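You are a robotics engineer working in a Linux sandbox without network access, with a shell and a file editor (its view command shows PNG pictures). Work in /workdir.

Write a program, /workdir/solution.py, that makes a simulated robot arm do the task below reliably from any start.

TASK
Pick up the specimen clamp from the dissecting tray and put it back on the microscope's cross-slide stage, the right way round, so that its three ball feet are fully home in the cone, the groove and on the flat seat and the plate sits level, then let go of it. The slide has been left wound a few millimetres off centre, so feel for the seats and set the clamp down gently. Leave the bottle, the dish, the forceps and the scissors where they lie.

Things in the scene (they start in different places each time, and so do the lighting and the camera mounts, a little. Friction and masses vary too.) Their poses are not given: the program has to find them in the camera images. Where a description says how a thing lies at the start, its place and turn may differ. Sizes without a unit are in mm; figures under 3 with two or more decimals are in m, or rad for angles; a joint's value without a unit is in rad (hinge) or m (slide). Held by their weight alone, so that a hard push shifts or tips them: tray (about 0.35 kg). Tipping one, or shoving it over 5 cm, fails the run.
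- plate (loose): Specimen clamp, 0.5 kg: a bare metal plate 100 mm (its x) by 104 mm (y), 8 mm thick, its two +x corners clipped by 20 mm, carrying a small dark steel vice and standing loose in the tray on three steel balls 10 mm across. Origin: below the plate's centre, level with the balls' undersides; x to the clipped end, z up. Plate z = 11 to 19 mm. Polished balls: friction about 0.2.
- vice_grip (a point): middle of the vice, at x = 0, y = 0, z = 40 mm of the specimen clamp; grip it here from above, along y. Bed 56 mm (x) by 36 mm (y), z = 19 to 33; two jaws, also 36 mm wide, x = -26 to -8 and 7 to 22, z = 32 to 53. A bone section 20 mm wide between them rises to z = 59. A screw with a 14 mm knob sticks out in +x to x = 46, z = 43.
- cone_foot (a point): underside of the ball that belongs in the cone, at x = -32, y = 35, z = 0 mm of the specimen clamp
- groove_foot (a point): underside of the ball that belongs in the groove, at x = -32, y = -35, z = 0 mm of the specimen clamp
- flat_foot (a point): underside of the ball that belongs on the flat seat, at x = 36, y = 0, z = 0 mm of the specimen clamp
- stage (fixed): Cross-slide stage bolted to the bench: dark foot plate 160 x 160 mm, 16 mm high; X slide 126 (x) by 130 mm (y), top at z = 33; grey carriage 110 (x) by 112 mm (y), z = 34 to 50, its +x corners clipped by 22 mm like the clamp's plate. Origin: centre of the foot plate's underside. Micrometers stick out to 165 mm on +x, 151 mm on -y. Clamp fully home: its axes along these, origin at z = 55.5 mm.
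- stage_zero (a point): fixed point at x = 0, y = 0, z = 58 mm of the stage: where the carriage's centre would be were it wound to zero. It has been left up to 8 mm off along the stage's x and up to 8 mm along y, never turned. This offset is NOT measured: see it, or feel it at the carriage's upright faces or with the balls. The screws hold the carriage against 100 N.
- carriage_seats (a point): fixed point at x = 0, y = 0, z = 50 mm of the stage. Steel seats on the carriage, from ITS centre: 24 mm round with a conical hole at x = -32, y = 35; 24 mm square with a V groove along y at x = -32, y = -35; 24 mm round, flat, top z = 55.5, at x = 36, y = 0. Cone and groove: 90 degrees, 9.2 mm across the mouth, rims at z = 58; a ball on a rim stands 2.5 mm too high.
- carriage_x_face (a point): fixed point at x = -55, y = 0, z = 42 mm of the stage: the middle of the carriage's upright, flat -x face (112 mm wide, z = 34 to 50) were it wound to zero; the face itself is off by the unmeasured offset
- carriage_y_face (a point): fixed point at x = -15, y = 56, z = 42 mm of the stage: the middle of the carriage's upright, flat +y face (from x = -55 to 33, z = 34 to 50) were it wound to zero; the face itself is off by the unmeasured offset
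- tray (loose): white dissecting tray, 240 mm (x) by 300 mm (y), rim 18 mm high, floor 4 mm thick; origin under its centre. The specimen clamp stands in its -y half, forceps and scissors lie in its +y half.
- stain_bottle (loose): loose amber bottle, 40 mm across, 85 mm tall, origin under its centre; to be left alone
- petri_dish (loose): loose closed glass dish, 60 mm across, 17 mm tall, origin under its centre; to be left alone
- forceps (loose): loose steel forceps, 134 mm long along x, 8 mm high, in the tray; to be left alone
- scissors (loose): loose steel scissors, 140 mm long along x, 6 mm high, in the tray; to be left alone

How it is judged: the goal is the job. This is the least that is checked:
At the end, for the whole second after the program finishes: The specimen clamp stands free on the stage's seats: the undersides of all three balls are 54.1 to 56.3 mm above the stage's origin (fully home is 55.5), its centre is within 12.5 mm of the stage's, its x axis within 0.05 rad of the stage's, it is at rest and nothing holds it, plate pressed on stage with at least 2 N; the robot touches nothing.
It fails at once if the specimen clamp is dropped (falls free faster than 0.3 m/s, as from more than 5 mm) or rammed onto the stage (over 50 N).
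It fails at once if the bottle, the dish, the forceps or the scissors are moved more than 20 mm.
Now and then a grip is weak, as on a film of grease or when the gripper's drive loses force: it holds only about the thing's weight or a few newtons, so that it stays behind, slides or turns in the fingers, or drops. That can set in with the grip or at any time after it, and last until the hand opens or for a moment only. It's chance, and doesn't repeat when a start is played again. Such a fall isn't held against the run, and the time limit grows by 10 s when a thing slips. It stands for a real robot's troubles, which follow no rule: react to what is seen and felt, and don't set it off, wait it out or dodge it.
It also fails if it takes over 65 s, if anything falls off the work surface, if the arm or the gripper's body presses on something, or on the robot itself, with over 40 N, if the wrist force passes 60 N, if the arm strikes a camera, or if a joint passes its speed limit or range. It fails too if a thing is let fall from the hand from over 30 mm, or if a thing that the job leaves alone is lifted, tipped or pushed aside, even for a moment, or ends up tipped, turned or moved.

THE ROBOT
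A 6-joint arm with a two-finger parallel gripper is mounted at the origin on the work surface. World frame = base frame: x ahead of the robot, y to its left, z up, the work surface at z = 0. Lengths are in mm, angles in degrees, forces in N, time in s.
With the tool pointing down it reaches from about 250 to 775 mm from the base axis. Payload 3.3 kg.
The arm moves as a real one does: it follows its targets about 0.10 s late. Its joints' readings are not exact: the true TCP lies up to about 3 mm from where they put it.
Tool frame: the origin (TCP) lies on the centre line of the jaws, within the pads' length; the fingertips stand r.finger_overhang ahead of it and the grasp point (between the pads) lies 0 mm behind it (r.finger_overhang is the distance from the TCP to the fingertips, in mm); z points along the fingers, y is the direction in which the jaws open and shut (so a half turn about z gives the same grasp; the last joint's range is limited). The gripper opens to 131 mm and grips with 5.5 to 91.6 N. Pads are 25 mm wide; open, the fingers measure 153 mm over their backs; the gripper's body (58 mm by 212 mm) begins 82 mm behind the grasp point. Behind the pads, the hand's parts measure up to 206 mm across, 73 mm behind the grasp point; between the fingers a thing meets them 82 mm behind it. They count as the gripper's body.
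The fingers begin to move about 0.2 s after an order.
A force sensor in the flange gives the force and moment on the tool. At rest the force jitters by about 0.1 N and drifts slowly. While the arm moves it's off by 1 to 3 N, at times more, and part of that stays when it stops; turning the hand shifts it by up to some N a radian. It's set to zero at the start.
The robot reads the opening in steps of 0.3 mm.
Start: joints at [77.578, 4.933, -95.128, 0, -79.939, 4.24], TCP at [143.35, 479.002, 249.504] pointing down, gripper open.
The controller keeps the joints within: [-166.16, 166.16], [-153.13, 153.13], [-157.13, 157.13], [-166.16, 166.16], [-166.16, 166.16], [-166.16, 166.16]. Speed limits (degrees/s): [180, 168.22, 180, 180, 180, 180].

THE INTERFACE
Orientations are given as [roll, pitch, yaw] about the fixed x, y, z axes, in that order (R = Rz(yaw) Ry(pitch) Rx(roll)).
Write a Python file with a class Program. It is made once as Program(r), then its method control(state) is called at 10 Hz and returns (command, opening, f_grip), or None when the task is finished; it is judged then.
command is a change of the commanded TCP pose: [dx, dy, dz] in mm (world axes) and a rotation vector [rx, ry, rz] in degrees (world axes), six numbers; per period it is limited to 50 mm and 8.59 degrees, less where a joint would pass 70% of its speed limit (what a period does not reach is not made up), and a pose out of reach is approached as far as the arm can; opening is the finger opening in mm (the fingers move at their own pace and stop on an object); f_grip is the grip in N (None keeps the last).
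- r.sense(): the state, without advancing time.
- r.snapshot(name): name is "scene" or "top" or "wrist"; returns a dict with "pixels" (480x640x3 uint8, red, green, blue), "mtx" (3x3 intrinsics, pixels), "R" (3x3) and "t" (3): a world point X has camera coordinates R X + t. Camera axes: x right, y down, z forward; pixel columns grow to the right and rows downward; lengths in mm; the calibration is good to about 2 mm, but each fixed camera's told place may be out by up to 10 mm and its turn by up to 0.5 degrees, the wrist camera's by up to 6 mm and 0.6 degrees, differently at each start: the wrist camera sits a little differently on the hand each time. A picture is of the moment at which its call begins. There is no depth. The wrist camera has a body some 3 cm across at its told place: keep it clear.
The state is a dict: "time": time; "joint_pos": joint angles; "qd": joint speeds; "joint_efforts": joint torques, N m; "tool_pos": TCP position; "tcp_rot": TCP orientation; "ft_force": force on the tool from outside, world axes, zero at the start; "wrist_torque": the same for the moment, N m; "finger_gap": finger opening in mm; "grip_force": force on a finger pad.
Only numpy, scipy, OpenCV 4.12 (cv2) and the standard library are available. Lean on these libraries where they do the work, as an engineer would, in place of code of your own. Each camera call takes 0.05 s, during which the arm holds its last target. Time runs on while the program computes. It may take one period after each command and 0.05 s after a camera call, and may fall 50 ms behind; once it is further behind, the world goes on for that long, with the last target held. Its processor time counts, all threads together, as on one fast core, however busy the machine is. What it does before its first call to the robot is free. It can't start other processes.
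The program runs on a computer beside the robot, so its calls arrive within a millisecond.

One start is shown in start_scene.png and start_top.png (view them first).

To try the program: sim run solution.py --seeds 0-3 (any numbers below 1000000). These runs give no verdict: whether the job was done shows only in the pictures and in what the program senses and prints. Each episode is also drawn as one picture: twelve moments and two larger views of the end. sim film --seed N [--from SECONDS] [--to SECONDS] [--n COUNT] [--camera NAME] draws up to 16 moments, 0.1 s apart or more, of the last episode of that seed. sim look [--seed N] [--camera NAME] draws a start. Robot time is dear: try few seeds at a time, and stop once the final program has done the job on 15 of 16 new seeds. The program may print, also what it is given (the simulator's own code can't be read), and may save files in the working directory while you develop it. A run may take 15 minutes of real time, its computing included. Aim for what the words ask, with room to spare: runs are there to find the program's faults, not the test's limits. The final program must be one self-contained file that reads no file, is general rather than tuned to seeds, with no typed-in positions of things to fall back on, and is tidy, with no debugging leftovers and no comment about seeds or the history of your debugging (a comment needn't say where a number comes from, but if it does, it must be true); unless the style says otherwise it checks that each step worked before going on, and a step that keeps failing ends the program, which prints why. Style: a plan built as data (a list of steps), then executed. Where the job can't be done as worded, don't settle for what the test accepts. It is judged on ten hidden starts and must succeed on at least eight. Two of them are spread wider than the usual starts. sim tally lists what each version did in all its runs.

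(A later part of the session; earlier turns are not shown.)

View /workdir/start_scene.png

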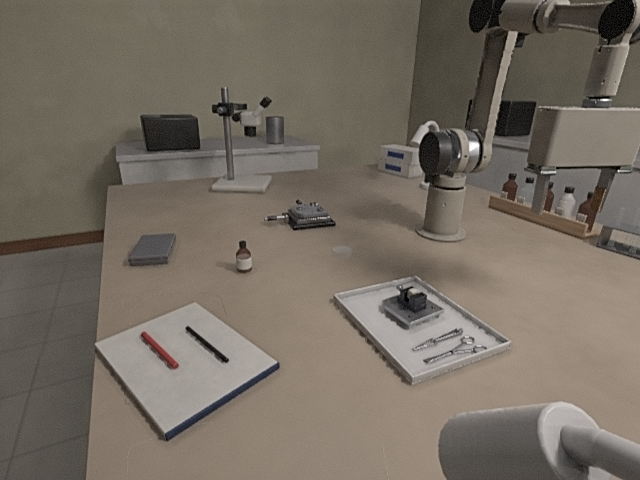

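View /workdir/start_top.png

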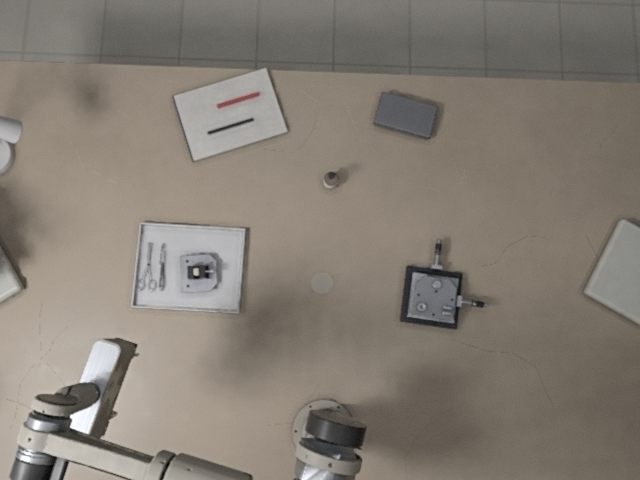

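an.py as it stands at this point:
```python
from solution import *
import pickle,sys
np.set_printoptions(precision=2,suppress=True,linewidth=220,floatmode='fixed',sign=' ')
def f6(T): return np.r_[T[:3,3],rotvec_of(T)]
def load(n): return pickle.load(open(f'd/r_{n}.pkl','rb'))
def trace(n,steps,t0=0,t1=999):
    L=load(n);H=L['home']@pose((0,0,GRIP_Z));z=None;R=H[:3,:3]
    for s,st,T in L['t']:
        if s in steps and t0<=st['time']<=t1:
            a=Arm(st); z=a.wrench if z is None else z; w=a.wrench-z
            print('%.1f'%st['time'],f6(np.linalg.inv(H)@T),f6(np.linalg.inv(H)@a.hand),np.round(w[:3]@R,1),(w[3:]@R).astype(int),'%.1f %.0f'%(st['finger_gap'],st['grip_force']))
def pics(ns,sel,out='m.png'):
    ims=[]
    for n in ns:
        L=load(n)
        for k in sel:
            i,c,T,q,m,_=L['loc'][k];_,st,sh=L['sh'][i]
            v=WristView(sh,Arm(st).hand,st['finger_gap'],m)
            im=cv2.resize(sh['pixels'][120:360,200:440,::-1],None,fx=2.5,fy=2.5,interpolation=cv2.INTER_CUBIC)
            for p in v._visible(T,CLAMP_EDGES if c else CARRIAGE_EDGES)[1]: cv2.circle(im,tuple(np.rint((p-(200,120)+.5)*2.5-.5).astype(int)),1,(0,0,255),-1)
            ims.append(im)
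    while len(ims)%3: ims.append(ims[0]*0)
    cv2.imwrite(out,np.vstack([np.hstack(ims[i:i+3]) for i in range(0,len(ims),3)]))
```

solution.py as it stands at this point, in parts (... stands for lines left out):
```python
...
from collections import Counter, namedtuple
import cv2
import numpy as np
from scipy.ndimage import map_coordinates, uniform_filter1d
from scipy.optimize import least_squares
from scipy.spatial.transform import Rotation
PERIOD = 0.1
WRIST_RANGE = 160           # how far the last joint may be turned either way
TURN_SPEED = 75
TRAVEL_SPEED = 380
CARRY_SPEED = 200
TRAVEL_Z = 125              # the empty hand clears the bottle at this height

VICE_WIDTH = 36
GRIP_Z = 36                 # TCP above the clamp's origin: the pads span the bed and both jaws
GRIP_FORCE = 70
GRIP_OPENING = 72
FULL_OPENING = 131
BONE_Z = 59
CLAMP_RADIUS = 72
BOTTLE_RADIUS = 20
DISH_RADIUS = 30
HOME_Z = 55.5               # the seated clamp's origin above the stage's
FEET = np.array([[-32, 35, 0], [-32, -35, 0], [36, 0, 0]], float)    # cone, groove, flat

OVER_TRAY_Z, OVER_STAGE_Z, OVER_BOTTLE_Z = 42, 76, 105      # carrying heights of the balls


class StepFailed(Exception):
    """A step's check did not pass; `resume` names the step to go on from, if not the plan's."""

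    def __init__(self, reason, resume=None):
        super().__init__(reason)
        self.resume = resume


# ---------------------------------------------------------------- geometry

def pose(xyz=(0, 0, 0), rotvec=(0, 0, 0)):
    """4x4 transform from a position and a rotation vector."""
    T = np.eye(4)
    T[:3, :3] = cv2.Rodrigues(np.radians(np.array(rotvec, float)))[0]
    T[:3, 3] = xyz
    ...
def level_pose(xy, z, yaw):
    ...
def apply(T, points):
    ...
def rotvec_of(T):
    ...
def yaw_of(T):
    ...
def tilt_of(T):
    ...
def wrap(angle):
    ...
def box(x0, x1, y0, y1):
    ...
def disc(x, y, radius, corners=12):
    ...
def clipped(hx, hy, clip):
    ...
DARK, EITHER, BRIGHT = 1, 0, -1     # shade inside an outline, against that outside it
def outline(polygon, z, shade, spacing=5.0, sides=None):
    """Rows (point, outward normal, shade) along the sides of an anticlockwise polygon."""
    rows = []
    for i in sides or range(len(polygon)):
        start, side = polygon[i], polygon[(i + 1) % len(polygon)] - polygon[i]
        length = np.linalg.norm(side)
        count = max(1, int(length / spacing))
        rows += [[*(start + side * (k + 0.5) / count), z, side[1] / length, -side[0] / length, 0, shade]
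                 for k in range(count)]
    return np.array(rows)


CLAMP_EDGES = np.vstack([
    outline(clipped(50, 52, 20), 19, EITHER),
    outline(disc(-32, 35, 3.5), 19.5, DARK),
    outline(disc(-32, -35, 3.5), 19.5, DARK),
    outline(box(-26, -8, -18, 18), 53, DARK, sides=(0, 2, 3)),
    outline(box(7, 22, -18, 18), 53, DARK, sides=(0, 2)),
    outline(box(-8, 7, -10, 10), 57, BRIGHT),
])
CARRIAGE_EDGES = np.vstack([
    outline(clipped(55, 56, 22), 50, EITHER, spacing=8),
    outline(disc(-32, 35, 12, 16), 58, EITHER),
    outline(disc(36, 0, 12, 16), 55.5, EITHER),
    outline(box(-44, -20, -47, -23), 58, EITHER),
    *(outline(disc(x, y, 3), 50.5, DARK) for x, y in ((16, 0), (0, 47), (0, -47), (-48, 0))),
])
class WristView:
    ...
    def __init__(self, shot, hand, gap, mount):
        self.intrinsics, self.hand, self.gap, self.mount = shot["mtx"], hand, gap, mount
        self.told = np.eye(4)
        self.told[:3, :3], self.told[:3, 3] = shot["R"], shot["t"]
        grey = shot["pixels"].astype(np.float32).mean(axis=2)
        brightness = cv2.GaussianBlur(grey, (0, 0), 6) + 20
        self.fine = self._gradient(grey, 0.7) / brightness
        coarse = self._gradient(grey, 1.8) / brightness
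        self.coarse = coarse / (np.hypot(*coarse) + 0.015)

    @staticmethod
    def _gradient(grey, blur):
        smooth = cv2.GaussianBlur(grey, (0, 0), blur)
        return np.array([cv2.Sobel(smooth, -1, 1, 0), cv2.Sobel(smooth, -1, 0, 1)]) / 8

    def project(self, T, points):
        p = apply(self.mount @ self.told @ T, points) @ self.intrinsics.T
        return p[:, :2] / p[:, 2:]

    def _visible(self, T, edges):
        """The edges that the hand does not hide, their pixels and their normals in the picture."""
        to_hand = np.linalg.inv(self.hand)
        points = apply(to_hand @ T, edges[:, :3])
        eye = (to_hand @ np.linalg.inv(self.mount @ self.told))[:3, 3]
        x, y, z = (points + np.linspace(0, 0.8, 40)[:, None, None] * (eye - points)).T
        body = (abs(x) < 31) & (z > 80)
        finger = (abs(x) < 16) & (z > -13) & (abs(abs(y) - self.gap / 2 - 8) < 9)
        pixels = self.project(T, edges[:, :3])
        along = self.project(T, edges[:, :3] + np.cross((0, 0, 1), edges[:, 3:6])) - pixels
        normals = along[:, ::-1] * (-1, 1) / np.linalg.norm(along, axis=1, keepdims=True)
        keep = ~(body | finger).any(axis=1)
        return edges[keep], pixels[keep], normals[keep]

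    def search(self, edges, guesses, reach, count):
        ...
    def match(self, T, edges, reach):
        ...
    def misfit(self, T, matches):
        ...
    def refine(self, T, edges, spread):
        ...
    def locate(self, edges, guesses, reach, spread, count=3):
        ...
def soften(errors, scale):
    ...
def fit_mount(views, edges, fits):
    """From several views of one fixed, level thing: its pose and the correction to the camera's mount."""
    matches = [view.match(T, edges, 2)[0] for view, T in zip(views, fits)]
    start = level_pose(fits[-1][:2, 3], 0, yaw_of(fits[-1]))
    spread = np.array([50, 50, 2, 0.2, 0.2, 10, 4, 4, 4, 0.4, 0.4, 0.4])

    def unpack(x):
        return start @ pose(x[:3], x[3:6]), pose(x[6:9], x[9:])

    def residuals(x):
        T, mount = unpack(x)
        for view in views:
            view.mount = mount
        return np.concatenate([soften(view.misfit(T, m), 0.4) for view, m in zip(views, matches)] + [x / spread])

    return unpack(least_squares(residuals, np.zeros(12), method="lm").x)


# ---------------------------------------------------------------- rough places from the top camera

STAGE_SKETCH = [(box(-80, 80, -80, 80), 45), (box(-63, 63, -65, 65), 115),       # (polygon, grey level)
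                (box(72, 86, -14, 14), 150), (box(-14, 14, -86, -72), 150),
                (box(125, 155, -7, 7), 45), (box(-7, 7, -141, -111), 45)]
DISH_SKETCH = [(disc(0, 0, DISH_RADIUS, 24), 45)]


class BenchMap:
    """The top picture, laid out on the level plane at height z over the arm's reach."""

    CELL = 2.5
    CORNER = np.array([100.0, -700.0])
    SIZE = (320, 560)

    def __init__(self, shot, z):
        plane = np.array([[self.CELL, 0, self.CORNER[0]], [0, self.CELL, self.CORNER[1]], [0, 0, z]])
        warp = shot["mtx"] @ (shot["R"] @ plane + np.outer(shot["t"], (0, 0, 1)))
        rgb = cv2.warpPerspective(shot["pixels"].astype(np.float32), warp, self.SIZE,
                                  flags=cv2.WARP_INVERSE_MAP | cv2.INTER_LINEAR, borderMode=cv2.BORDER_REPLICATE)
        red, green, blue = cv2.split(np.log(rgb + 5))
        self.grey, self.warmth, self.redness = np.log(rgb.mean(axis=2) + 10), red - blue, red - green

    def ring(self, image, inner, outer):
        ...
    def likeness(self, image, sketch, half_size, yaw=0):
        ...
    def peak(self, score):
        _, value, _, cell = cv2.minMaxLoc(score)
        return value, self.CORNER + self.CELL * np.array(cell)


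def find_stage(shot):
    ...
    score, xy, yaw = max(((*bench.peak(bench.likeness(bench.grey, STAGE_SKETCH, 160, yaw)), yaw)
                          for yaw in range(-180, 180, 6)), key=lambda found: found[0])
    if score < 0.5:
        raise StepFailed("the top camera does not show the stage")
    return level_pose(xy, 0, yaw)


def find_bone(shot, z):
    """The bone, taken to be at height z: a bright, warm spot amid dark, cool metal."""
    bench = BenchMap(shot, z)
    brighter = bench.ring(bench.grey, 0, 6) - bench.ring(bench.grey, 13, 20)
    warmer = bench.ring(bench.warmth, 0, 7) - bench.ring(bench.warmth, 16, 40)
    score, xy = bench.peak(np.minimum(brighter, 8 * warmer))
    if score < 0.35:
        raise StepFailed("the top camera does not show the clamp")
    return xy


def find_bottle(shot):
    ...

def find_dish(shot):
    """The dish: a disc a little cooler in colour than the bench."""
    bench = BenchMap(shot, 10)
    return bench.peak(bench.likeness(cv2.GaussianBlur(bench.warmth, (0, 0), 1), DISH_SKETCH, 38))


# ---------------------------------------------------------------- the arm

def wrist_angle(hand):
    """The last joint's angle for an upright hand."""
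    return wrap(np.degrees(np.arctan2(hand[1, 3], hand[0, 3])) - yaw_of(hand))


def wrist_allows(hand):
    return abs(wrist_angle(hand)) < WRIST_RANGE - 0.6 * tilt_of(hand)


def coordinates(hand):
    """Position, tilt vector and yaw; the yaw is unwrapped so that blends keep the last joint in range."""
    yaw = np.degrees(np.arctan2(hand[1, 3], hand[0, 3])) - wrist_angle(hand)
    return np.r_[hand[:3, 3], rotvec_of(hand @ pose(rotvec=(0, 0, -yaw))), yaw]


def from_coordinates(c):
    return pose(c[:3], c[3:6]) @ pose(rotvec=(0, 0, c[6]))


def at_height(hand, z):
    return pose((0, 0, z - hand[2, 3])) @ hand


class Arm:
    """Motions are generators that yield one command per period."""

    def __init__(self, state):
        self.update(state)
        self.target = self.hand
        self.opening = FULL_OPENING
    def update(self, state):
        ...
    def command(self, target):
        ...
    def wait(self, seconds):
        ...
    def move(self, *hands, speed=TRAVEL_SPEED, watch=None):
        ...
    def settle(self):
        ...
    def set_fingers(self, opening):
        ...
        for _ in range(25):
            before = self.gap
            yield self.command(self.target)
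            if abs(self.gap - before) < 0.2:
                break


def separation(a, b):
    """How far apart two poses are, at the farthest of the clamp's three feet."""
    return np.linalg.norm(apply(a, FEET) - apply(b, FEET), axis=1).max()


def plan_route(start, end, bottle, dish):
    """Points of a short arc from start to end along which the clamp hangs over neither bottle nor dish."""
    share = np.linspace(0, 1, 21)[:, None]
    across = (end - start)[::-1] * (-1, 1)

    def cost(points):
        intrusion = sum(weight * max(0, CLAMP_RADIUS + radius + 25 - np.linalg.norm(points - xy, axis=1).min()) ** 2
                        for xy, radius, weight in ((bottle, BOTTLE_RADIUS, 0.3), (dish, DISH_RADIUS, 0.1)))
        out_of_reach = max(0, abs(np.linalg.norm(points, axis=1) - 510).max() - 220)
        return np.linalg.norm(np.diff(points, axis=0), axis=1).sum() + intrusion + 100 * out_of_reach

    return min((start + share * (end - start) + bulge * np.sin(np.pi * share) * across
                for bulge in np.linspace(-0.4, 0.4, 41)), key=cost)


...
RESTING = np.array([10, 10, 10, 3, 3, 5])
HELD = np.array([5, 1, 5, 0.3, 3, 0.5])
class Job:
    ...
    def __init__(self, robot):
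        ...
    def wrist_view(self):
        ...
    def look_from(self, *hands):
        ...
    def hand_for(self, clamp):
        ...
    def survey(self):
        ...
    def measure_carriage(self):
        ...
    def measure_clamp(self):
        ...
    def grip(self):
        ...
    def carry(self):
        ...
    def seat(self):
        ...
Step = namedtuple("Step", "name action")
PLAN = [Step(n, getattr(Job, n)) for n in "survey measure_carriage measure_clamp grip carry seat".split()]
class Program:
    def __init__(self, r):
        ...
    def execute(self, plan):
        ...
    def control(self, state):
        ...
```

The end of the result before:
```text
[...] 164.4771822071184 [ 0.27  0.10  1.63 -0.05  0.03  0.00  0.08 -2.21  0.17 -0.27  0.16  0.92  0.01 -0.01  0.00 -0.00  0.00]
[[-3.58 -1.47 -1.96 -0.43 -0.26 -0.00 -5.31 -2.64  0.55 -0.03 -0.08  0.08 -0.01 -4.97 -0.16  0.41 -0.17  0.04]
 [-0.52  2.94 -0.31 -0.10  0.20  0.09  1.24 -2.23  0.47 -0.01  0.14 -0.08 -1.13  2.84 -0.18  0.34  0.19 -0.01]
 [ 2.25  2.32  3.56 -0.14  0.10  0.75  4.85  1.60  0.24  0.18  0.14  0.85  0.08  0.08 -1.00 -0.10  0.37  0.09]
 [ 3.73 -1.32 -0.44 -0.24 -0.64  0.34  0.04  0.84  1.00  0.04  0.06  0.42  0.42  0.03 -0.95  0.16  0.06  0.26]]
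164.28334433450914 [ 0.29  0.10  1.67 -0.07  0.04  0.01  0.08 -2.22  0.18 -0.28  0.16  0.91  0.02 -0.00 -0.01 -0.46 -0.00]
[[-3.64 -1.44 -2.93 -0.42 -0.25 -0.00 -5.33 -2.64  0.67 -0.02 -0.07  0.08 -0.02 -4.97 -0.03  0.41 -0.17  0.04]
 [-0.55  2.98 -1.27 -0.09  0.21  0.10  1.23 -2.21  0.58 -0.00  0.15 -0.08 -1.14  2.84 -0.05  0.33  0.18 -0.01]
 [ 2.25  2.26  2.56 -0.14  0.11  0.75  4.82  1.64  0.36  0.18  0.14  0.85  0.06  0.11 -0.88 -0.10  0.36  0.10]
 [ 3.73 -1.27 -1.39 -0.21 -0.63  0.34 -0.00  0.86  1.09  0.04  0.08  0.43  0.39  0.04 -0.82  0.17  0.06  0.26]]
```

```bash
cd /workdir; cat > t3.py <<'E'
from an import *
import glob
c=pickle.load(open(sorted(glob.glob('d/p0*'))[1],'rb'))['top']
def fb(shot):
    b = BenchMap(shot, 55)
    tint=cv2.GaussianBlur(b.redness-0.45*b.warmth,(0,0),1.5)
    SK=[(disc(0,0,20),45)]
    a=b.likeness(b.grey,SK,35); t=-b.likeness(tint,SK,35)
    darker = b.ring(b.grey, 26, 36) - b.ring(b.grey, 0, 18)
    off=abs(b.ring(b.warmth,0,25)-np.median(b.warmth))
    sc=(a+t)/2*(darker>.15)*(off<.12)
    v,xy=b.peak(sc); l=tuple(((xy-b.CORNER)/2.5).astype(int)); cv2.circle(sc,l,20,-9,-1)
    return round(v,2),xy,np.array([z[l[::-1]] for z in(a,t,darker,off)]),b.peak(sc)
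for i in range(30):
    c['pixels']=cv2.imread(f'tops/{i}.png')[...,::-1].copy(); print(i,*fb(c))
E
python3 t3.py
```

```text
0 0.73 [ 685.00    2.50] [ 0.57  0.89  0.26  0.04] (0.5135442614555359, array([582.50, -47.50]))
1 0.78 [ 672.50   45.00] [ 0.62  0.93  0.34  0.02] (0.32787051796913147, array([697.50, -45.00]))
2 0.8 [ 740.00   37.50] [ 0.68  0.93  0.38  0.02] (0.5958091020584106, array([ 650.00, -182.50]))
3 0.71 [712.50 -77.50] [ 0.55  0.88  0.27  0.04] (0.513475775718689, array([ 637.50, -115.00]))
4 0.71 [677.50 -47.50] [ 0.52  0.89  0.26  0.04] (0.4864690899848938, array([ 625.00, -312.50]))
5 0.68 [675.00 -25.00] [ 0.46  0.89  0.27  0.03] (0.47041672468185425, array([ 587.50, -210.00]))
6 0.8 [ 632.50   12.50] [ 0.74  0.86  0.31  0.01] (0.6159259080886841, array([ 537.50, -180.00]))
7 0.74 [715.00 -40.00] [ 0.58  0.90  0.27  0.04] (0.6481646299362183, array([ 610.00, -150.00]))
8 0.74 [ 725.00   17.50] [ 0.58  0.91  0.28  0.02] (0.40574389696121216, array([ 532.50, -135.00]))
9 0.76 [ 680.00   60.00] [ 0.63  0.89  0.35  0.03] (0.6468895673751831, array([ 657.50, -177.50]))
10 0.8 [ 710.00   45.00] [ 0.66  0.93  0.31  0.01] (0.3896372318267822, array([ 465.00, -177.50]))
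11 0.75 [ 677.50   15.00] [ 0.60  0.90  0.33  0.00] (0.6579513549804688, array([ 507.50, -345.00]))
12 0.77 [ 737.50   52.50] [ 0.61  0.93  0.37  0.01] (0.5177299976348877, array([ 732.50, -297.50]))
13 0.7 [ 757.50   32.50] [ 0.50  0.89  0.21  0.03] (0.5750435590744019, array([ 592.50, -237.50]))
14 0.71 [ 727.50    7.50] [ 0.50  0.93  0.27  0.04] (0.5509074926376343, array([ 532.50, -212.50]))
15 0.7 [712.50 -45.00] [ 0.51  0.90  0.21  0.04] (0.5320813059806824, array([ 552.50, -305.00]))
16 0.73 [680.00  -7.50] [ 0.54  0.92  0.30  0.02] (0.5847514271736145, array([ 745.00, -147.50]))
17 0.75 [725.00 -67.50] [ 0.60  0.90  0.25  0.02] (0.5045716762542725, array([ 647.50, -250.00]))
18 0.7 [712.50 -30.00] [ 0.51  0.89  0.29  0.02] (0.6217290759086609, array([ 402.50, -407.50]))
19 0.73 [ 662.50   30.00] [ 0.57  0.89  0.28  0.02] (0.6411011815071106, array([ 722.50, -137.50]))
20 0.76 [ 680.00    5.00] [ 0.60  0.93  0.31  0.03] (0.41877466440200806, array([ 530.00, -437.50]))
21 0.76 [672.50 -12.50] [ 0.66  0.86  0.27  0.01] (0.7287647724151611, array([ 685.00, -267.50]))
22 0.77 [ 735.00   32.50] [ 0.66  0.88  0.34  0.04] (0.49054330587387085, array([ 630.00, -272.50]))
23 0.83 [712.50 -22.50] [ 0.72  0.93  0.37  0.01] (0.6403327584266663, array([ 677.50, -197.50]))
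24 0.76 [667.50 -52.50] [ 0.62  0.91  0.32  0.02] (0.617281436920166, array([ 562.50, -332.50]))
25 0.72 [ 675.00   15.00] [ 0.55  0.89  0.25  0.02] (0.47567135095596313, array([ 590.00, -287.50]))
26 0.73 [682.50 -25.00] [ 0.56  0.91  0.25  0.02] (0.590010404586792, array([ 580.00, -207.50]))
27 0.76 [652.50 -82.50] [ 0.63  0.90  0.31  0.03] (0.6693708300590515, array([ 675.00, -315.00]))
28 0.8 [ 620.00   15.00] [ 0.68  0.92  0.36  0.01] (0.4377267360687256, array([ 597.50, -290.00]))
29 0.63 [ 722.50    2.50] [ 0.62  0.65  0.35  0.00] (0.6145340800285339, array([ 605.00, -370.00]))
```

```bash
cd /workdir; python3 - <<'E'
s=open('solution.py').read()
s=s.replace("3.5), 19.5","3.5), 21").replace("10), 57, BRIGHT)","10), 55, BRIGHT, spacing=3)").replace("3), 50.5","3.2), 51.5")
a=s.index('def find_bone'); b=s.index('# ---------------------------------------------------------------- the arm')
s=s[:a]+'''def find_bone(shot, z, near=None):
    """The bone, taken to be at height z: a bright, warm spot amid dark, cool metal."""
    bench = BenchMap(shot, z)
    brighter = bench.ring(bench.grey, 0, 6) - bench.ring(bench.grey, 13, 20)
    warmer = bench.ring(bench.warmth, 0, 7) - bench.ring(bench.warmth, 16, 40)
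    allowed = True if near is None else np.linalg.norm(bench.places - near, axis=2) < 60
    score, xy = bench.peak(np.minimum(brighter, 8 * warmer) * allowed)
    if score < 0.35:
        raise StepFailed("the clamp is not in the picture")
    return np.r_[xy, z]


def find_bottle(shot, stage):
    """The bottle: a dark, reddish disc on the bare bench. None if it is not seen."""
    bench = BenchMap(shot, 55)
    tint = cv2.GaussianBlur(bench.redness - 0.45 * bench.warmth, (0, 0), 1.5)
    likeness = (bench.likeness(bench.grey, BOTTLE_SKETCH, 35) + 2 * bench.likeness(-tint, BOTTLE_SKETCH, 35)) / 3
    dark = bench.ring(bench.grey, 26, 36) - bench.ring(bench.grey, 0, 18) > 0.12
    warm = abs(bench.ring(bench.warmth, 0, 25) - np.median(bench.warmth)) < 0.12
    x, y = np.moveaxis((bench.places - stage[:2, 3]) @ stage[:2, :2], 2, 0)
    on_stage = (((abs(x) < 95) & (abs(y) < 95)) | ((abs(x - 90) < 90) & (abs(y) < 22))
                | ((abs(x) < 22) & (abs(y + 85) < 85)))
    score, xy = bench.peak(likeness * (dark & warm & ~on_stage))
    return xy if score > 0.55 else None


def find_dish(shot):
    """The dish: a disc a little cooler in colour than the bench. None if it is not seen."""
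    bench = BenchMap(shot, 10)
    score, xy = bench.peak(bench.likeness(cv2.GaussianBlur(bench.warmth, (0, 0), 1), DISH_SKETCH, 38))
    return xy if score > 0.7 else None


'''+s[b:]
s=s.replace("DISH_SKETCH = [","BOTTLE_SKETCH = [(disc(0, 0, BOTTLE_RADIUS), 45)]\nDISH_SKETCH = [")
s=s.replace('"""The top picture, laid','"""A picture, laid')
s=s.replace("red - blue, red - green\n","red - blue, red - green\n        self.places = self.CORNER + self.CELL * np.indices(self.SIZE).T\n")
s=s.replace("return value, self.CORNER + self.CELL * np.array(cell)","return value, self.places[cell[::-1]]")
s=s.replace("OVER_TRAY_Z, OVER_STAGE_Z, OVER_BOTTLE_Z = 42, 76, 105      # carrying heights of the balls","""
# Carrying heights of the balls; they leave room for the clamp to slide down in the fingers.
OVER_TRAY_Z, OVER_STAGE_Z, OVER_BOTTLE_Z = 46, 86, 113
PRESS_FORCE = 13            # on the seats, the clamp's weight included
REST_FORCE = 7              # enough to know that the clamp is standing""".lstrip('\n'))
s=s.replace("\nVICE_WIDTH","SENSOR_Z = 197              # force sensor above the TCP\n\nVICE_WIDTH")
s=s.replace('''        self.intrinsics, self.hand, self.gap, self.mount = shot["mtx"], hand, gap, mount
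''','''        self.pixels, self.intrinsics = shot["pixels"], shot["mtx"]
        self.hand, self.gap, self.mount = hand, gap, mount
''')
s=s.replace('''    def project(self''','''    def eye(self):
        return np.linalg.inv(self.mount @ self.told)[:3, 3]

    def corrected_shot(self):
        camera = self.mount @ self.told
        return {"pixels": self.pixels, "mtx": self.intrinsics, "R": camera[:3, :3], "t": camera[:3, 3]}

    def project(self''').replace("eye = (to_hand @ np.linalg.inv(self.mount @ self.told))[:3, 3]","eye = apply(to_hand, self.eye())")
a=s.index('class StepFailed'); b=s.index('# ---------------------------------------------------------------- geometry')
s=s[:a]+'class StepFailed(Exception):\n    """A step\'s check did not pass."""\n\n\n'+s[b:]
a=s.index('def separation'); b=s.index('def plan_route'); sep=s[a:b]; s=s[:a]
s=s.replace("def box(",sep+"def box(")
s=s.replace('''def wrist_angle(hand):
    """The last joint's angle for an upright hand."""
    return wrap(np.degrees(np.arctan2(hand[1, 3], hand[0, 3])) - yaw_of(hand))
''','''def bearing(xy):
    return np.degrees(np.arctan2(xy[1], xy[0]))


def wrist_angle(hand):
    """The last joint's angle for an upright hand."""
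    return wrap(bearing(hand[:2, 3]) - yaw_of(hand))
''').replace("yaw = np.degrees(np.arctan2(hand[1, 3], hand[0, 3])) - wrist","yaw = bearing(hand[:2, 3]) - wrist")
s=s.replace('''class Arm:''','''def viewpoint(xy, z, yaw, back):
    """An upright hand `back` behind a place, so that the camera sees it, as near the yaw as the wrist allows."""
    yaw = bearing(xy) - np.clip(wrap(bearing(xy) - yaw), 10 - WRIST_RANGE, WRIST_RANGE - 10)
    return level_pose(xy, z, yaw) @ pose((-back, 0, 0))


class Arm:''')
s+='''# ---------------------------------------------------------------- the carrying route

def clearance(points, centre, radius):
    """Gap between a round thing and the clamp, seen from above, at each of the points."""
    return np.linalg.norm(points - centre, axis=1) - CLAMP_RADIUS - radius


def plan_route(start, end, stage, bottle, dish):
    """Points (x, y, height of the balls) of a short, low arc that keeps the clamp from over the bottle and dish."""
    share = np.linspace(0, 1, 21)[:, None]
    across = (end - start)[::-1] * (-1, 1)

    def cost(points):
        intrusion = sum(weight * max(0, 25 - clearance(points, xy, radius).min()) ** 2
                        for xy, radius, weight in ((bottle, BOTTLE_RADIUS, 0.3), (dish, DISH_RADIUS, 0.1))
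                        if xy is not None)
        reach = np.linalg.norm(points, axis=1)
        overreach = max(0, 290 - reach.min(), reach.max() - 730)
        return np.linalg.norm(np.diff(points, axis=0), axis=1).sum() + intrusion + 100 * overreach

    points = min((start + share * (end - start) + bulge * np.sin(np.pi * share) * across
                  for bulge in np.linspace(-0.4, 0.4, 41)), key=cost)
    heights = np.interp(np.linalg.norm(points - stage, axis=1), (190, 290), (OVER_STAGE_Z, OVER_TRAY_Z))
    to_bottle = 0 if bottle is None else clearance(points, bottle, BOTTLE_RADIUS)
    return np.c_[points, np.maximum(heights, np.interp(to_bottle, (15, 50), (OVER_BOTTLE_Z, OVER_TRAY_Z)))]


# ---------------------------------------------------------------- the job

# How far a fit may stray from its guess: along x, y, z and about x, y, z.
LEVEL = np.array([10, 10, 10, 0.1, 0.1, 5])
FREE = np.array([10, 10, 10, 8, 8, 8])
IN_FINGERS = np.array([5, 1, 5, 0.2, 3, 0.3])

TILTS = [(0, 0, 0)] + [(*axis, 0) for tilt, count in ((12, 6), (24, 12), (36, 18)) for axis in disc(0, 0, tilt, count)]


class Job:
    """What is known of the scene, and the actions that the plan's steps are made of."""

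    def __init__(self, robot):
        self.robot = robot
        self.arm = Arm(robot.sense())
        self.mount = np.eye(4)          # correction to the wrist camera's told pose
        self.bottle = self.dish = None  # rough (x, y)
        self.bone = None                # rough (x, y, z) of the clamp's bone
        self.carriage = None            # pose of the carriage, at the level of the stage's origin
        self.home = None                # pose of the seated clamp
        self.clamp = None               # pose at which the clamp stands, or can be stood
        self.held = None                # pose of the clamp in the hand
        self.first_sight = None         # the same as the camera saw it when the fingers shut
        self.last_yaw = None            # the clamp's yaw when it left the hand

    # -- helpers

    def wrist_view(self):
        self.arm.update(self.robot.sense())
        return WristView(self.robot.snapshot("wrist"), self.arm.hand, self.arm.gap, self.mount)

    def look_from(self, hand):
        yield from self.arm.move(hand)
        yield from self.arm.settle()
        return self.wrist_view()

    def hand_for(self, clamp):
        return clamp @ np.linalg.inv(self.held)

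    def holding(self):
        return abs(self.arm.gap - VICE_WIDTH) < 3

    def check_holding(self):
        if not self.holding():
            raise StepFailed("the vice is not between the fingers")

    def has_slipped(self):
        """Whether the clamp has moved in the fingers since they shut; if so, `held` is brought up to date."""
        view = self.wrist_view()
        guesses = [view.hand @ pose((0, 0, -drop), (0, pitch, 0)) @ self.first_sight
                   for drop in range(0, 28, 3) for pitch in range(-24, 25, 4)]
        clamp, quality = view.locate(CLAMP_EDGES, guesses, 4, IN_FINGERS)
        if quality < 0.4:
            raise StepFailed("the clamp is not seen in the hand")
        marks = np.array([[0, 0, BONE_Z], [50 * np.sign(self.held[0, 0]), 0, 19]])     # bone, plate's near edge
        shift = view.project(clamp, marks) - view.project(view.hand @ self.first_sight, marks)
        slipped = abs(shift).max() > 2.5
        if slipped:
            self.held = np.linalg.inv(view.hand) @ clamp
        return slipped

    def carry_over(self, place):
        """Carry the clamp to above a pose."""
        start = self.arm.target
        path = np.linspace(coordinates(level_pose(start[:2, 3], 0, yaw_of(start))),
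                           coordinates(self.hand_for(place)), 21)
        path[:, :3] = plan_route(path[0, :2], path[-1, :2], self.home[:2, 3], self.bottle, self.dish) + (0, 0, GRIP_Z)
        yield from self.arm.move(*map(from_coordinates, path), speed=CARRY_SPEED, watch=self.check_holding)
        yield from self.arm.settle()

    def lower_onto(self, place):
        """Lower the hanging clamp until it stands, slowest near the pose; gives the wrench it had while hanging."""
        arm = self.arm
        hanging = yield from arm.wait(0.3)
        while arm.wrench[2] - hanging[2] < REST_FORCE:
            self.check_holding()
            height = (arm.target @ self.held)[2, 3] - place[2, 3]
            if height < -35:
                raise StepFailed("the clamp found nothing to stand on")
            yield arm.command(pose((0, 0, -1.6 if height > 5 else -0.6)) @ arm.target)
        return hanging

    def note_where_left(self):
        clamp = self.arm.hand @ self.held
        self.last_yaw = yaw_of(clamp)
        on_stage = np.linalg.norm(clamp[:2, 3] - self.home[:2, 3]) < 50
        self.bone = np.r_[clamp[:2, 3], BONE_Z + HOME_Z * on_stage]

    # -- steps

    def survey(self):
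        yield from self.arm.wait(PERIOD)
        shot = self.robot.snapshot("top")
        self.carriage, self.bone = find_stage(shot), find_bone(shot, BONE_Z)
        self.bottle, self.dish = find_bottle(shot, self.carriage), find_dish(shot)

    def measure_carriage(self):
        """Three views fix both the carriage, wherever it is wound to, and the camera's place on the hand."""
        views, fits = [], []
        guesses = [self.carriage @ pose(rotvec=(0, 0, yaw)) for yaw in range(-9, 10, 3)]
        for z, turn, back in ((190, 90, 60), (TRAVEL_Z, 0, 110), (TRAVEL_Z - 10, 0, 30)):
            view = yield from self.look_from(viewpoint(self.carriage[:2, 3], z, yaw_of(self.carriage) + turn, back))
            fit, quality = view.locate(CARRIAGE_EDGES, guesses, 50, LEVEL)
            if quality < 0.5:
                raise StepFailed("the wrist camera does not show the carriage")
            views.append(view)
            fits.append(fit)
        self.carriage, self.mount = fit_mount(views, CARRIAGE_EDGES, fits)
        self.home = self.carriage @ pose((0, 0, HOME_Z))

    def measure_clamp(self):
        """Fit the clamp round its bone: level at first, but at any tilt and height once it has been handled."""
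        yaw = yaw_of(self.arm.target)
        view = yield from self.look_from(viewpoint(self.bone, TRAVEL_Z + self.bone[2] - BONE_Z, yaw, 50))
        bone, eye = find_bone(view.corrected_shot(), self.bone[2], near=self.bone[:2]), view.eye()

        def guesses(heights, tilts, yaws):
            bones = [pose(eye + (bone - eye) * (z - eye[2]) / (bone[2] - eye[2])) for z in heights]
            turns = [pose(rotvec=tilt) @ level_pose((0, 0), -BONE_Z, yaw) for tilt in tilts for yaw in yaws]
            return [at @ turn for at in bones for turn in turns]

        clamp, quality = view.locate(CLAMP_EDGES, guesses([bone[2]], TILTS[:1], range(0, 360, 4)), 10, FREE)
        if self.last_yaw is not None and (quality < 0.75 or tilt_of(clamp) > 4):
            fallen = guesses(range(BONE_Z, BONE_Z + 60, 14), TILTS, self.last_yaw + np.arange(-42, 43, 6))
            clamp, quality = max((clamp, quality), view.locate(CLAMP_EDGES, fallen, 6, FREE, count=12),
                                 key=lambda fit: fit[1])
        if quality < 0.55:
            raise StepFailed("the clamp's outline does not fit the picture")
        self.clamp = clamp

    def grip(self):
        """Grip the vice, if the wrist allows the way round that can also set the clamp down on the stage."""
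        arm = self.arm
        ways = [pose((0, 0, GRIP_Z), (0, 0, turn)) for turn in (0, 180)]
        way = max(ways, key=lambda way: (wrist_allows(self.clamp @ way), wrist_allows(self.home @ way)))
        self.held = np.linalg.inv(way)
        level = tilt_of(self.clamp) < 4
        if level:
            self.clamp = level_pose(self.clamp[:2, 3], self.clamp[2, 3], yaw_of(self.clamp))
        view = yield from self.look_from(self.clamp @ way @ pose((-30, 0, 75)))
        clamp, quality = view.locate(CLAMP_EDGES, [self.clamp], 14, LEVEL if level else FREE)
        if quality < 0.55:
            raise StepFailed("the clamp is not where it was measured")
        self.clamp = clamp
        free = arm.wrench

        def check_unobstructed():
            if np.linalg.norm((arm.wrench - free)[:3]) > 10:
                raise StepFailed("the hand met something on its way down")

        arm.opening = GRIP_OPENING
        yield from arm.move(clamp @ way @ pose((0, 0, 50)), clamp @ way, speed=80, watch=check_unobstructed)
        yield from arm.settle()
        yield from arm.set_fingers(0)
        self.check_holding()
        view = self.wrist_view()
        seen, _ = view.locate(CLAMP_EDGES, [view.hand @ self.held], 4, IN_FINGERS)
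        self.first_sight = np.linalg.inv(view.hand) @ seen

    def lift(self):
        yield from self.arm.move(pose((0, 0, 12)) @ self.arm.target, speed=60)
        yield from self.arm.settle()
        self.check_holding()
        if self.has_slipped():
            raise StepFailed("the clamp slid in the fingers")

    def check_wrist_range(self):
        if not wrist_allows(self.hand_for(self.home)):
            raise StepFailed("held this way round, the wrist cannot turn the clamp to suit the stage")
        yield from ()

    def turn_in_place(self):
        """Turn the lifted clamp far enough for the other way of gripping it to come within the wrist's range."""
        turn = pose(rotvec=(0, 0, -np.copysign(45, wrist_angle(self.arm.target))))
        self.clamp = self.clamp @ turn
        yield from self.arm.move(self.arm.target @ turn, watch=self.check_holding)

    def carry(self):
        yield from self.carry_over(self.home)
        self.clamp = self.home
        self.check_holding()
        if self.has_slipped():
            yield from self.arm.move(at_height(self.hand_for(self.home), self.arm.target[2, 3]), speed=30)
            yield from self.arm.settle()

    def seat(self):
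        """Press the balls on their seats and stir the clamp in a circle that grows and then dies away.

        Balls that missed drop in as they pass; the hand yields to the seats' push all the while.
        """
        arm = self.arm
        hanging = yield from self.lower_onto(self.home)
        centre, sideways = arm.target, []
        for tick, radius in enumerate(np.interp(range(36), (0, 6, 16, 30), (0, STIR_RADIUS, STIR_RADIUS, 0))):
            self.check_holding()
            force, moment = np.split(arm.wrench - hanging, 2)
            pivot = apply(arm.hand @ self.held, FEET.mean(axis=0))
            moment = moment + np.cross(apply(arm.hand, np.array([0, 0, SENSOR_Z])) - pivot, force)
            shift = np.clip(0.04 * (force - (0, 0, PRESS_FORCE)), -0.5, 0.5)
            turn = np.clip(0.0004 * moment, -0.2, 0.2)
            centre = pose(pivot + shift, turn) @ pose(-pivot) @ centre
            sideways.append(force[:2] @ self.home[:2, :2] / max(force[2], REST_FORCE))
            phase = tick * 2 * np.pi / 10
            yield arm.command(pose((radius * np.cos(phase), radius * np.sin(phase), 0)) @ centre)
        self.sideways = np.array(sideways)
        load = (yield from arm.wait(0.2))[2] - hanging[2]
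        if load < 3:
            raise StepFailed("the seats do not carry the clamp")

    def put_down(self):
        """If the clamp is still in the hand, stand it where it is known that it can stand."""
        yield from self.arm.settle()
        if self.holding():
            if np.linalg.norm(self.arm.target[:2, 3] - self.hand_for(self.clamp)[:2, 3]) > 20:
                yield from self.carry_over(self.clamp)
            yield from self.lower_onto(self.clamp)

    def let_go(self):
        arm = self.arm
        self.note_where_left()
        yield from arm.set_fingers(GRIP_OPENING)
        if arm.gap < GRIP_OPENING - 10:
            raise StepFailed("the fingers did not open")
        clear = arm.target @ pose((0, 0, 40))
        yield from arm.move(clear, at_height(clear, max(clear[2, 3], TRAVEL_Z)), speed=150)
        arm.opening = FULL_OPENING

    def verify(self):
        """A ball that is not home lies to one side of its seat, which the camera sees better than its height."""
        view = yield from self.look_from(viewpoint(self.home[:2, 3], TRAVEL_Z + 15, yaw_of(self.home), 30))
        clamp, quality = view.locate(CLAMP_EDGES, [self.home], 20, LEVEL)
        cone, groove, _ = (apply(np.linalg.inv(self.home) @ clamp, FEET) - FEET)[:, :2]
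        error = max(np.linalg.norm(cone), abs(groove[0]))
        if quality < 0.5 or error > 1.6:
            raise StepFailed(f"the clamp is not home: {error:.1f} mm off, {quality:.0%} of its edges found")
        print(f"The clamp is home: its balls are seen within {error:.1f} mm of their seats.")

    def search_from_above(self):
        """Swing the arm out from under the top camera and look for the clamp there."""
        side = np.copysign(1, self.arm.target[1, 3])
        aside = level_pose((150, 400 * side), 250, 70 * side)
        yield from self.arm.move(at_height(self.arm.target, 200), aside)
        yield from self.arm.settle()
        self.bone = find_bone(self.robot.snapshot("top"), BONE_Z + 15)


# ---------------------------------------------------------------- the plan

# When a step fails, the steps of its `remedy` are run and the plan goes on from the step named by
# `resume`; without one, the step itself is repeated. Failing `tries` times ends the program.
Step = namedtuple("Step", "name action remedy resume tries", defaults=((), None, 3))

PUT_DOWN = Step("put down", Job.put_down)
LET_GO = Step("let go", Job.let_go)

PLAN = [
    Step("survey", Job.survey),
    Step("measure carriage", Job.measure_carriage),
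    Step("measure clamp", Job.measure_clamp, [Step("search from above", Job.search_from_above)]),
    Step("grip", Job.grip, [LET_GO], "measure clamp"),
    Step("lift", Job.lift, [PUT_DOWN, LET_GO], "measure clamp", tries=5),
    Step("check wrist range", Job.check_wrist_range,
         [Step("turn in place", Job.turn_in_place, [PUT_DOWN, LET_GO], "measure clamp"), PUT_DOWN, LET_GO],
         "measure clamp"),
    Step("carry", Job.carry, [PUT_DOWN, LET_GO], "measure clamp"),
    Step("seat", Job.seat, [PUT_DOWN, LET_GO], "verify"),
    LET_GO,
    Step("verify", Job.verify, [], "measure clamp"),
]


def execute(plan, job):
    """Run the plan, yielding the robot's commands."""
    names = [step.name for step in plan]
    agenda, failures = list(plan), Counter()
    while agenda:
        step = agenda.pop(0)
        try:
            yield from step.action(job)
        except StepFailed as reason:
            failures[step.name] += 1
            if failures[step.name] >= step.tries:
                print(f"Giving up: step '{step.name}' failed {step.tries} times: {reason}.")
                return
            print(f"Step '{step.name}' failed: {reason}. Recovering.")
            agenda = [*step.remedy, *(plan[names.index(step.resume):] if step.resume else [step, *agenda])]


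class Program:
    def __init__(self, r):
        self.job = Job(r)
        self.commands = execute(PLAN, self.job)

    def control(self, state):
        self.job.arm.update(state)
        return next(self.commands, None)
'''
s=s.replace("REST_FORCE = 7 ","STIR_RADIUS = 3\nREST_FORCE = 7 ")
open('solution.py','w').write(s)
h=open('harness.txt').read()
h=h.replace("return s._replace(action=act)","return s._replace(action=act,remedy=[wrapstep(x) for x in s.remedy])")
h=h.replace("        return (yield from s.action(job))","""        try: yield from s.action(job)
        finally:
            if s.name=='survey': print('   bottle',job.bottle,'dish',job.dish)
            if s.name=='seat' and hasattr(job,'sideways'): print('   side',job.sideways.max(0),job.sideways.min(0))""")
open('harness.txt','w').write(h)
E
cat solution.py harness.txt > dev.py; sim run dev.py --seeds 0-1
cat > off.txt <<'E'
def _c(job):
    yield from Job.carry(job)
    if not hasattr(job,'once'):
        job.once=1
        yield from job.arm.move(job.arm.target@pose((-3,-4.5,0),(0,2,0)),speed=30); yield from job.arm.settle()
PLAN=[s._replace(action=_c) if s.name=='carry' else s for s in PLAN]
E
cat solution.py off.txt harness.txt > dev_off.py; sim run dev_off.py --seeds 19
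```

```text
seed 0: ran (61.81 s, 0.21 s of it while the program computed)
  peaks (forces smoothed over 0.04 s; joint_speed as a share of its limit): {'wrist_N': 6.18, 'joint_speed': 0.45}
  printed:
    0.0 survey
       bottle [685.   5.] dish [472.5   5. ]
    0.4 measure carriage
        loc q0.90 w [ 638.11 -131.79   -0.71] tilt 0.0 hand [  63.57    0.19 -191.94    0.09    0.11  -91.59]
        loc q0.86 w [ 633.66 -129.92   -0.19] tilt 0.0 hand [ 104.74    3.45 -125.67   -0.      0.04   -1.53]
        loc q0.84 w [ 634.14 -129.53    1.18] tilt 0.0 hand [  24.83    3.79 -114.74   -0.02    0.1    -1.46]
    6.9 measure clamp
        loc q0.86 w [499.53 208.89   5.4 ] tilt 1.7 hand [  42.51   -0.26 -119.63    0.43    2.26 -142.87]
    8.7 grip
        loc q0.73 w [499.3  207.32   5.94] tilt 0.0 hand [  28.93   -1.43 -111.05   -0.08    0.03 -179.67]
        loc q0.77 w [499.73 207.28   1.89] tilt 1.5 hand [   0.09   -0.25  -40.53    2.17    0.03 -179.94]
    12.7 lift
        loc q0.86 w [498.72 207.23  12.85] tilt 1.3 hand [  -0.31   -0.2   -41.19    2.05    0.   -179.99]
    13.6 check wrist range
    Step 'check wrist range' failed: held this way round, the wrist cannot turn the clamp to suit the stage. Recovering.
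    13.6 turn in place
    14.7 put down
    16.6 let go
    18.3 measure clamp
        loc q0.80 w [499.51 208.37   3.51] tilt 0.7 hand [  49.68    0.44 -122.56    0.57   -1.    179.58]
    19.3 grip
        loc q0.82 w [500.02 207.36   2.89] tilt 0.0 hand [  29.03    1.02 -112.02   -0.      0.04    0.2 ]
        loc q0.74 w [501.02 207.6    3.22] tilt 0.8 hand [ -0.86  -0.24 -36.13  -0.03  -0.73  -0.01]
    25.1 lift
        loc q0.84 w [501.39 207.02  15.06] tilt 2.6 hand [ -1.74  -0.27 -35.98  -0.06   2.65  -0.09]
    Step 'lift' failed: the clamp slid in the fingers. Recovering.
    26.0 put down
    27.8 let go
    29.5 measure clamp
        loc q0.91 w [500.03 208.16   3.94] tilt 0.6 hand [  52.26   -0.13 -120.99   -0.58   -0.18    0.07]
    30.4 grip
        loc q0.81 w [500.43 207.88   2.86] tilt 0.0 hand [  28.95    0.05 -112.51   -0.04    0.07   -0.05]
        loc q0.72 w [501.83 207.78   3.53] tilt 0.2 hand [ -1.24  -0.19 -35.8   -0.04  -0.16  -0.03]
    33.7 lift
        loc q0.76 w [502.15 207.32  15.1 ] tilt 2.8 hand [ -2.04  -0.33 -35.92  -0.05   2.82  -0.13]
    Step 'lift' failed: the clamp slid in the fingers. Recovering.
    34.6 put down
    36.4 let go
    38.1 measure clamp
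        loc q0.89 w [500.47 208.56   4.02] tilt 0.5 hand [  52.34    0.14 -120.93   -0.46   -0.12    0.11]
    39.1 grip
        loc q0.81 w [500.8  208.37   2.91] tilt 0.0 hand [  28.91    0.09 -112.52   -0.03    0.09    0.  ]
        loc q0.68 w [502.35 208.18   3.58] tilt 0.1 hand [ -1.38  -0.24 -35.8   -0.04   0.09   0.01]
    42.4 lift
        loc q0.76 w [502.94 207.64  15.67] tilt 3.7 hand [ -2.57  -0.3  -35.38  -0.07   3.74  -0.05]
    Step 'lift' failed: the clamp slid in the fingers. Recovering.
    43.3 put down
    45.1 let go
    46.8 measure clamp
        loc q0.88 w [500.7  209.21   3.95] tilt 0.6 hand [  53.14   -0.05 -120.98   -0.58   -0.16    0.07]
    47.7 grip
        loc q0.82 w [501.12 208.85   2.69] tilt 0.0 hand [  28.74    0.2  -112.65   -0.02    0.09   -0.  ]
        loc q0.72 w [502.51 208.83   3.48] tilt 0.2 hand [ -1.21  -0.23 -35.7   -0.04  -0.17  -0.03]
    51.0 lift
        loc q0.74 w [502.93 208.26  15.15] tilt 3.0 hand [ -2.16  -0.33 -35.68  -0.07   3.09  -0.11]
    Step 'lift' failed: the clamp slid in the fingers. Recovering.
    51.9 put down
    53.7 let go
    55.4 measure clamp
        loc q0.84 w [501.12 209.6    3.9 ] tilt 0.5 hand [  52.76   -0.09 -121.03   -0.52   -0.03   -0.03]
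    56.3 grip
        loc q0.81 w [501.26 209.38   3.37] tilt 0.0 hand [  29.2     0.07 -111.94   -0.04    0.07   -0.01]
        loc q0.70 w [502.68 209.29   3.65] tilt 0.2 hand [ -1.33  -0.14 -36.17  -0.04  -0.15  -0.04]
    59.6 lift
        loc q0.82 w [502.62 209.05  15.11] tilt 2.3 hand [ -1.7   -0.31 -36.42  -0.04   2.34  -0.15]
    Giving up: step 'lift' failed 5 times: the clamp slid in the fingers.
    end d/r_60568.pkl mount [ 2.96  1.12  0.29 -0.32 -0.2   0.26] max j6 132
seed 1: ran (57.07 s, 0.97 s of it while the program computed)
  peaks (forces smoothed over 0.04 s; joint_speed as a share of its limit): {'wrist_N': 28.17, 'joint_speed': 0.43}
  printed:
    0.0 survey
       bottle [667.5  65. ] dish [397.5  35. ]
    0.4 measure carriage
        loc q0.81 w [ 555.07 -103.66   -0.78] tilt 0.0 hand [  34.73   -0.26 -191.75    0.04    0.02  -90.23]
        loc q0.66 w [554.07 -98.33   2.7 ] tilt 0.0 hand [ 110.37  -19.62 -122.85   -0.02    0.03   -0.4 ]
        loc q0.91 w [553.88 -97.98   0.24] tilt 0.0 hand [  30.42  -19.71 -114.56   -0.02    0.03   -0.14]
    6.6 measure clamp
        loc q0.77 w [526.42 228.46   4.51] tilt 1.4 hand [  51.92  -15.82 -121.12    0.46   -1.84  154.19]
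    8.3 grip
        loc q0.71 w [526.18 227.41   3.32] tilt 0.0 hand [  29.93    1.25 -112.54   -0.02    0.07   -0.07]
        loc q0.67 w [524.3  228.15   2.25] tilt 3.0 hand [  2.18  -0.1  -37.62  -0.04  -3.01  -0.11]
    13.9 lift
        loc q0.78 w [520.42 228.17  12.34] tilt 10.0 hand [  5.52   0.03 -39.13  -0.04  -9.9   -0.25]
    Step 'lift' failed: the clamp slid in the fingers. Recovering.
    14.8 put down
    17.0 let go
    18.7 measure clamp
        loc q0.80 w [525.65 228.07  -0.66] tilt 1.2 hand [  45.48   -0.18 -125.55    0.21   -1.09    0.17]
    19.6 grip
        loc q0.79 w [526.48 228.23   2.71] tilt 0.0 hand [  28.73   -0.5  -107.89   -0.05    0.08   -0.16]
        loc q0.81 w [526.54 228.62   1.6 ] tilt 1.3 hand [  0.07   0.06 -37.55  -0.01  -1.26  -0.01]
    22.8 lift
        loc q0.71 w [523.26 228.83  12.59] tilt 4.5 hand [  2.92  -0.02 -38.29  -0.02  -4.37  -0.06]
    Step 'lift' failed: the clamp slid in the fingers. Recovering.
    23.7 put down
    25.9 let go
    27.6 measure clamp
        loc q0.71 w [526.18 229.41   2.2 ] tilt 0.7 hand [  47.75   -0.6  -122.63   -0.52   -0.41    0.34]
        loc q0.80 w [527.22 229.4    4.05] tilt 1.6 hand [  46.71   -0.72 -120.78   -0.8     1.47    0.15]
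    29.2 grip
        loc q0.76 w [526.84 229.06   3.29] tilt 0.0 hand [  29.74    0.37 -112.18   -0.03    0.09   -0.27]
        loc q0.69 w [524.12 229.82   2.16] tilt 3.9 hand [  3.    -0.05 -37.64  -0.04  -3.93  -0.13]
    32.5 lift
        loc q0.76 w [520.74 229.85  12.37] tilt 10.4 hand [  5.89   0.06 -39.08  -0.04 -10.29  -0.27]
    Step 'lift' failed: the clamp slid in the fingers. Recovering.
    33.4 put down
    35.6 let go
    37.3 measure clamp
        loc q0.79 w [527.3  230.15   3.55] tilt 1.2 hand [  44.2    -0.67 -121.33   -0.81    0.95    0.15]
    38.2 grip
        loc q0.71 w [527.09 229.78   2.61] tilt 0.0 hand [  29.62    0.45 -112.3    -0.02    0.1    -0.16]
        loc q0.80 w [527.25 230.18   1.82] tilt 1.4 hand [  0.09  -0.02 -37.32  -0.    -1.43  -0.03]
    41.5 lift
        loc q0.83 w [523.92 230.34  12.65] tilt 4.8 hand [  2.89  -0.03 -38.13  -0.02  -4.72  -0.11]
    42.5 check wrist range
    42.5 carry
        loc q0.83 w [558.97 -99.46  86.27] tilt 0.8 hand [  1.55   0.01 -36.32  -0.03  -0.78   0.01]
    46.5 seat
       side [0.81 0.36] [-0.48 -0.83]
    53.5 let go
    54.9 verify
        loc q0.91 w [ 557.74 -100.1    56.03] tilt 0.0 hand [ 30.51   0.28 -85.31   0.13   0.09   0.01] home [0.44 0.02 0.46 0.02 0.01 0.03]
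    The clamp is home: its balls are seen within 0.5 mm of their seats.
    end d/r_87492.pkl mount [-2.75  2.62  0.37  0.06 -0.12  0.23] max j6 147
seed 0 drawn, picture: /workdir/pics/film_8_0.png
seed 1 drawn, picture: /workdir/pics/film_8_1.png
2 run
seed 19: ran (72.71 s, 0.21 s of it while the program computed)
  peaks (forces smoothed over 0.04 s; joint_speed as a share of its limit): {'wrist_N': 26.37, 'joint_speed': 0.46}
  printed:
    0.0 survey
       bottle [675.   42.5] dish [430.  30.]
    0.4 measure carriage
        loc q0.91 w [598.21 -95.34  -1.36] tilt 0.0 hand [  49.82    6.07 -192.59    0.07    0.1   -90.4 ]
        loc q0.85 w [599.08 -95.44  -1.01] tilt 0.0 hand [ 104.41  -10.38 -126.49   -0.      0.03   -0.43]
        loc q0.83 w [599.43 -94.2   -1.31] tilt 0.0 hand [  24.25   -9.25 -116.94   -0.02    0.08   -0.43]
    6.8 measure clamp
        loc q0.84 w [576.09 271.48   3.88] tilt 0.4 hand [  46.38   -9.77 -121.77    0.44    0.15   37.51]
    8.6 grip
        loc q0.91 w [575.59 271.24   2.83] tilt 0.0 hand [  29.22    0.04 -112.52    0.07    0.03    0.05]
        loc q0.90 w [575.61 272.7    2.51] tilt 2.6 hand [  0.23   1.07 -36.87   0.    -2.52   0.  ]
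    12.7 lift
        loc q0.96 w [574.19 272.05  13.84] tilt 0.1 hand [ -0.79   0.96 -37.04   0.01  -0.08  -0.  ]
    Step 'lift' failed: the clamp slid in the fingers. Recovering.
    13.6 put down
    15.6 let go
    17.3 measure clamp
        loc q0.81 w [575.67 272.2    3.44] tilt 0.9 hand [  49.75   -0.37 -123.72    0.79   -0.12    0.13]
    18.5 grip
        loc q0.91 w [575.51 271.96   2.8 ] tilt 0.0 hand [  29.58   -0.48 -111.24    0.03   -0.01    0.11]
        loc q0.94 w [574.64 272.81   3.02] tilt 0.3 hand [ -0.88   1.05 -36.35   0.01   0.37  -0.01]
    21.9 lift
        loc q0.89 w [575.67 273.09   1.93] tilt 3.3 hand [  0.6    1.   -49.08  -0.02  -3.3   -0.02]
    Step 'lift' failed: the clamp slid in the fingers. Recovering.
    22.8 put down
    26.6 let go
    28.4 measure clamp
        loc q0.85 w [575.53 273.2    3.4 ] tilt 1.0 hand [  48.71   -0.3  -123.67    0.88   -0.2     0.5 ]
    29.6 grip
        loc q0.90 w [575.32 272.92   2.77] tilt 0.0 hand [  29.56   -0.51 -111.2     0.03   -0.02    0.05]
        loc q0.79 w [574.67 273.73   2.73] tilt 0.3 hand [ -0.65   1.03 -36.6   -0.01  -0.23  -0.  ]
    33.0 lift
        loc q0.98 w [573.85 273.36  14.13] tilt 0.4 hand [ -1.03   0.98 -36.73  -0.01   0.38  -0.05]
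    33.9 check wrist range
    33.9 carry
        loc q0.82 w [599.27 -94.33  86.49] tilt 3.6 hand [ -0.22   1.   -35.83  -0.    -3.66  -0.03]
    38.3 seat
       side [0.23 0.09] [-0.26 -0.21]
    44.6 let go
    46.0 verify
        loc q0.68 w [594.75 -99.51  56.46] tilt 0.1 hand [ 27.1   -5.53 -85.11   0.02   0.25   0.39] home [-3.12 -5.1   1.18 -0.01  0.02  0.41]
    Step 'verify' failed: the clamp is not home: 6.3 mm off, 68% of its edges found. Recovering.
    46.9 measure clamp
        loc q0.88 w [594.39 -98.9   56.3 ] tilt 2.6 hand [  49.03   -0.36 -125.86    0.96    2.6     0.39] home [-3.64 -4.63  1.02  0.93  2.32  0.39]
    47.9 grip
        loc q0.73 w [594.97 -99.96  55.94] tilt 0.0 hand [  31.14   -0.93 -110.89    0.03   -0.03   -0.36] home [-2.77 -5.46  0.66 -0.06 -0.08  0.06]
        loc q0.85 w [594.46 -98.62  57.48] tilt 0.9 hand [ -1.17   0.97 -35.05  -0.02   0.92   0.04] home [-3.67 -4.34  2.2  -0.1   0.75  0.11]
    51.3 lift
        loc q0.77 w [ 596.89 -100.59   64.66] tilt 7.1 hand [  2.25  -0.07 -39.38  -0.01  -7.1    0.09] home [-0.76 -5.47  9.39 -0.09 -7.21  0.16]
    Step 'lift' failed: the clamp slid in the fingers. Recovering.
    52.2 put down
    54.3 let go
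    55.7 measure clamp
        loc q0.86 w [595.27 -98.61  56.55] tilt 2.1 hand [  46.94    0.97 -124.46    1.16    1.82    0.37] home [-2.9  -4.08  1.27  1.11  1.65  0.43]
    57.2 grip
        loc q0.73 w [595.68 -99.55  56.33] tilt 0.0 hand [  30.96   -1.04 -110.72    0.01   -0.03   -0.18] home [-2.22 -4.86  1.05 -0.06 -0.09  0.28]
        loc q0.69 w [595.47 -98.12  57.14] tilt 0.2 hand [ -0.95   1.09 -35.77  -0.02   0.31   0.05] home [-2.85 -3.55  1.86 -0.08  0.14  0.32]
    60.7 lift
        loc q0.81 w [596.46 -99.73  64.53] tilt 3.5 hand [  1.07  -0.1  -39.86  -0.01  -3.47   0.04] home [-1.43 -4.78  9.25 -0.07 -3.58  0.32]
    61.6 check wrist range
    61.6 carry
        loc q0.76 w [597.95 -93.91  87.62] tilt 1.6 hand [ -2.2    1.1  -35.56  -0.04   1.64   0.04]
    62.7 seat
       side [0.84 0.7 ] [-0.37 -0.5 ]
    69.2 let go
    70.6 verify
        loc q0.78 w [599.17 -95.75  53.88] tilt 0.1 hand [ 29.66  -0.36 -87.4    0.07   0.23  -0.12] home [-0.04 -0.18 -1.4   0.    0.   -0.11]
    The clamp is home: its balls are seen within 0.1 mm of their seats.
    end d/r_60187.pkl mount [-0.07 -0.65  0.75 -0.07 -0.32  0.78] max j6 82
seed 19 drawn, picture: /workdir/pics/film_9_19.png
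1 run
```

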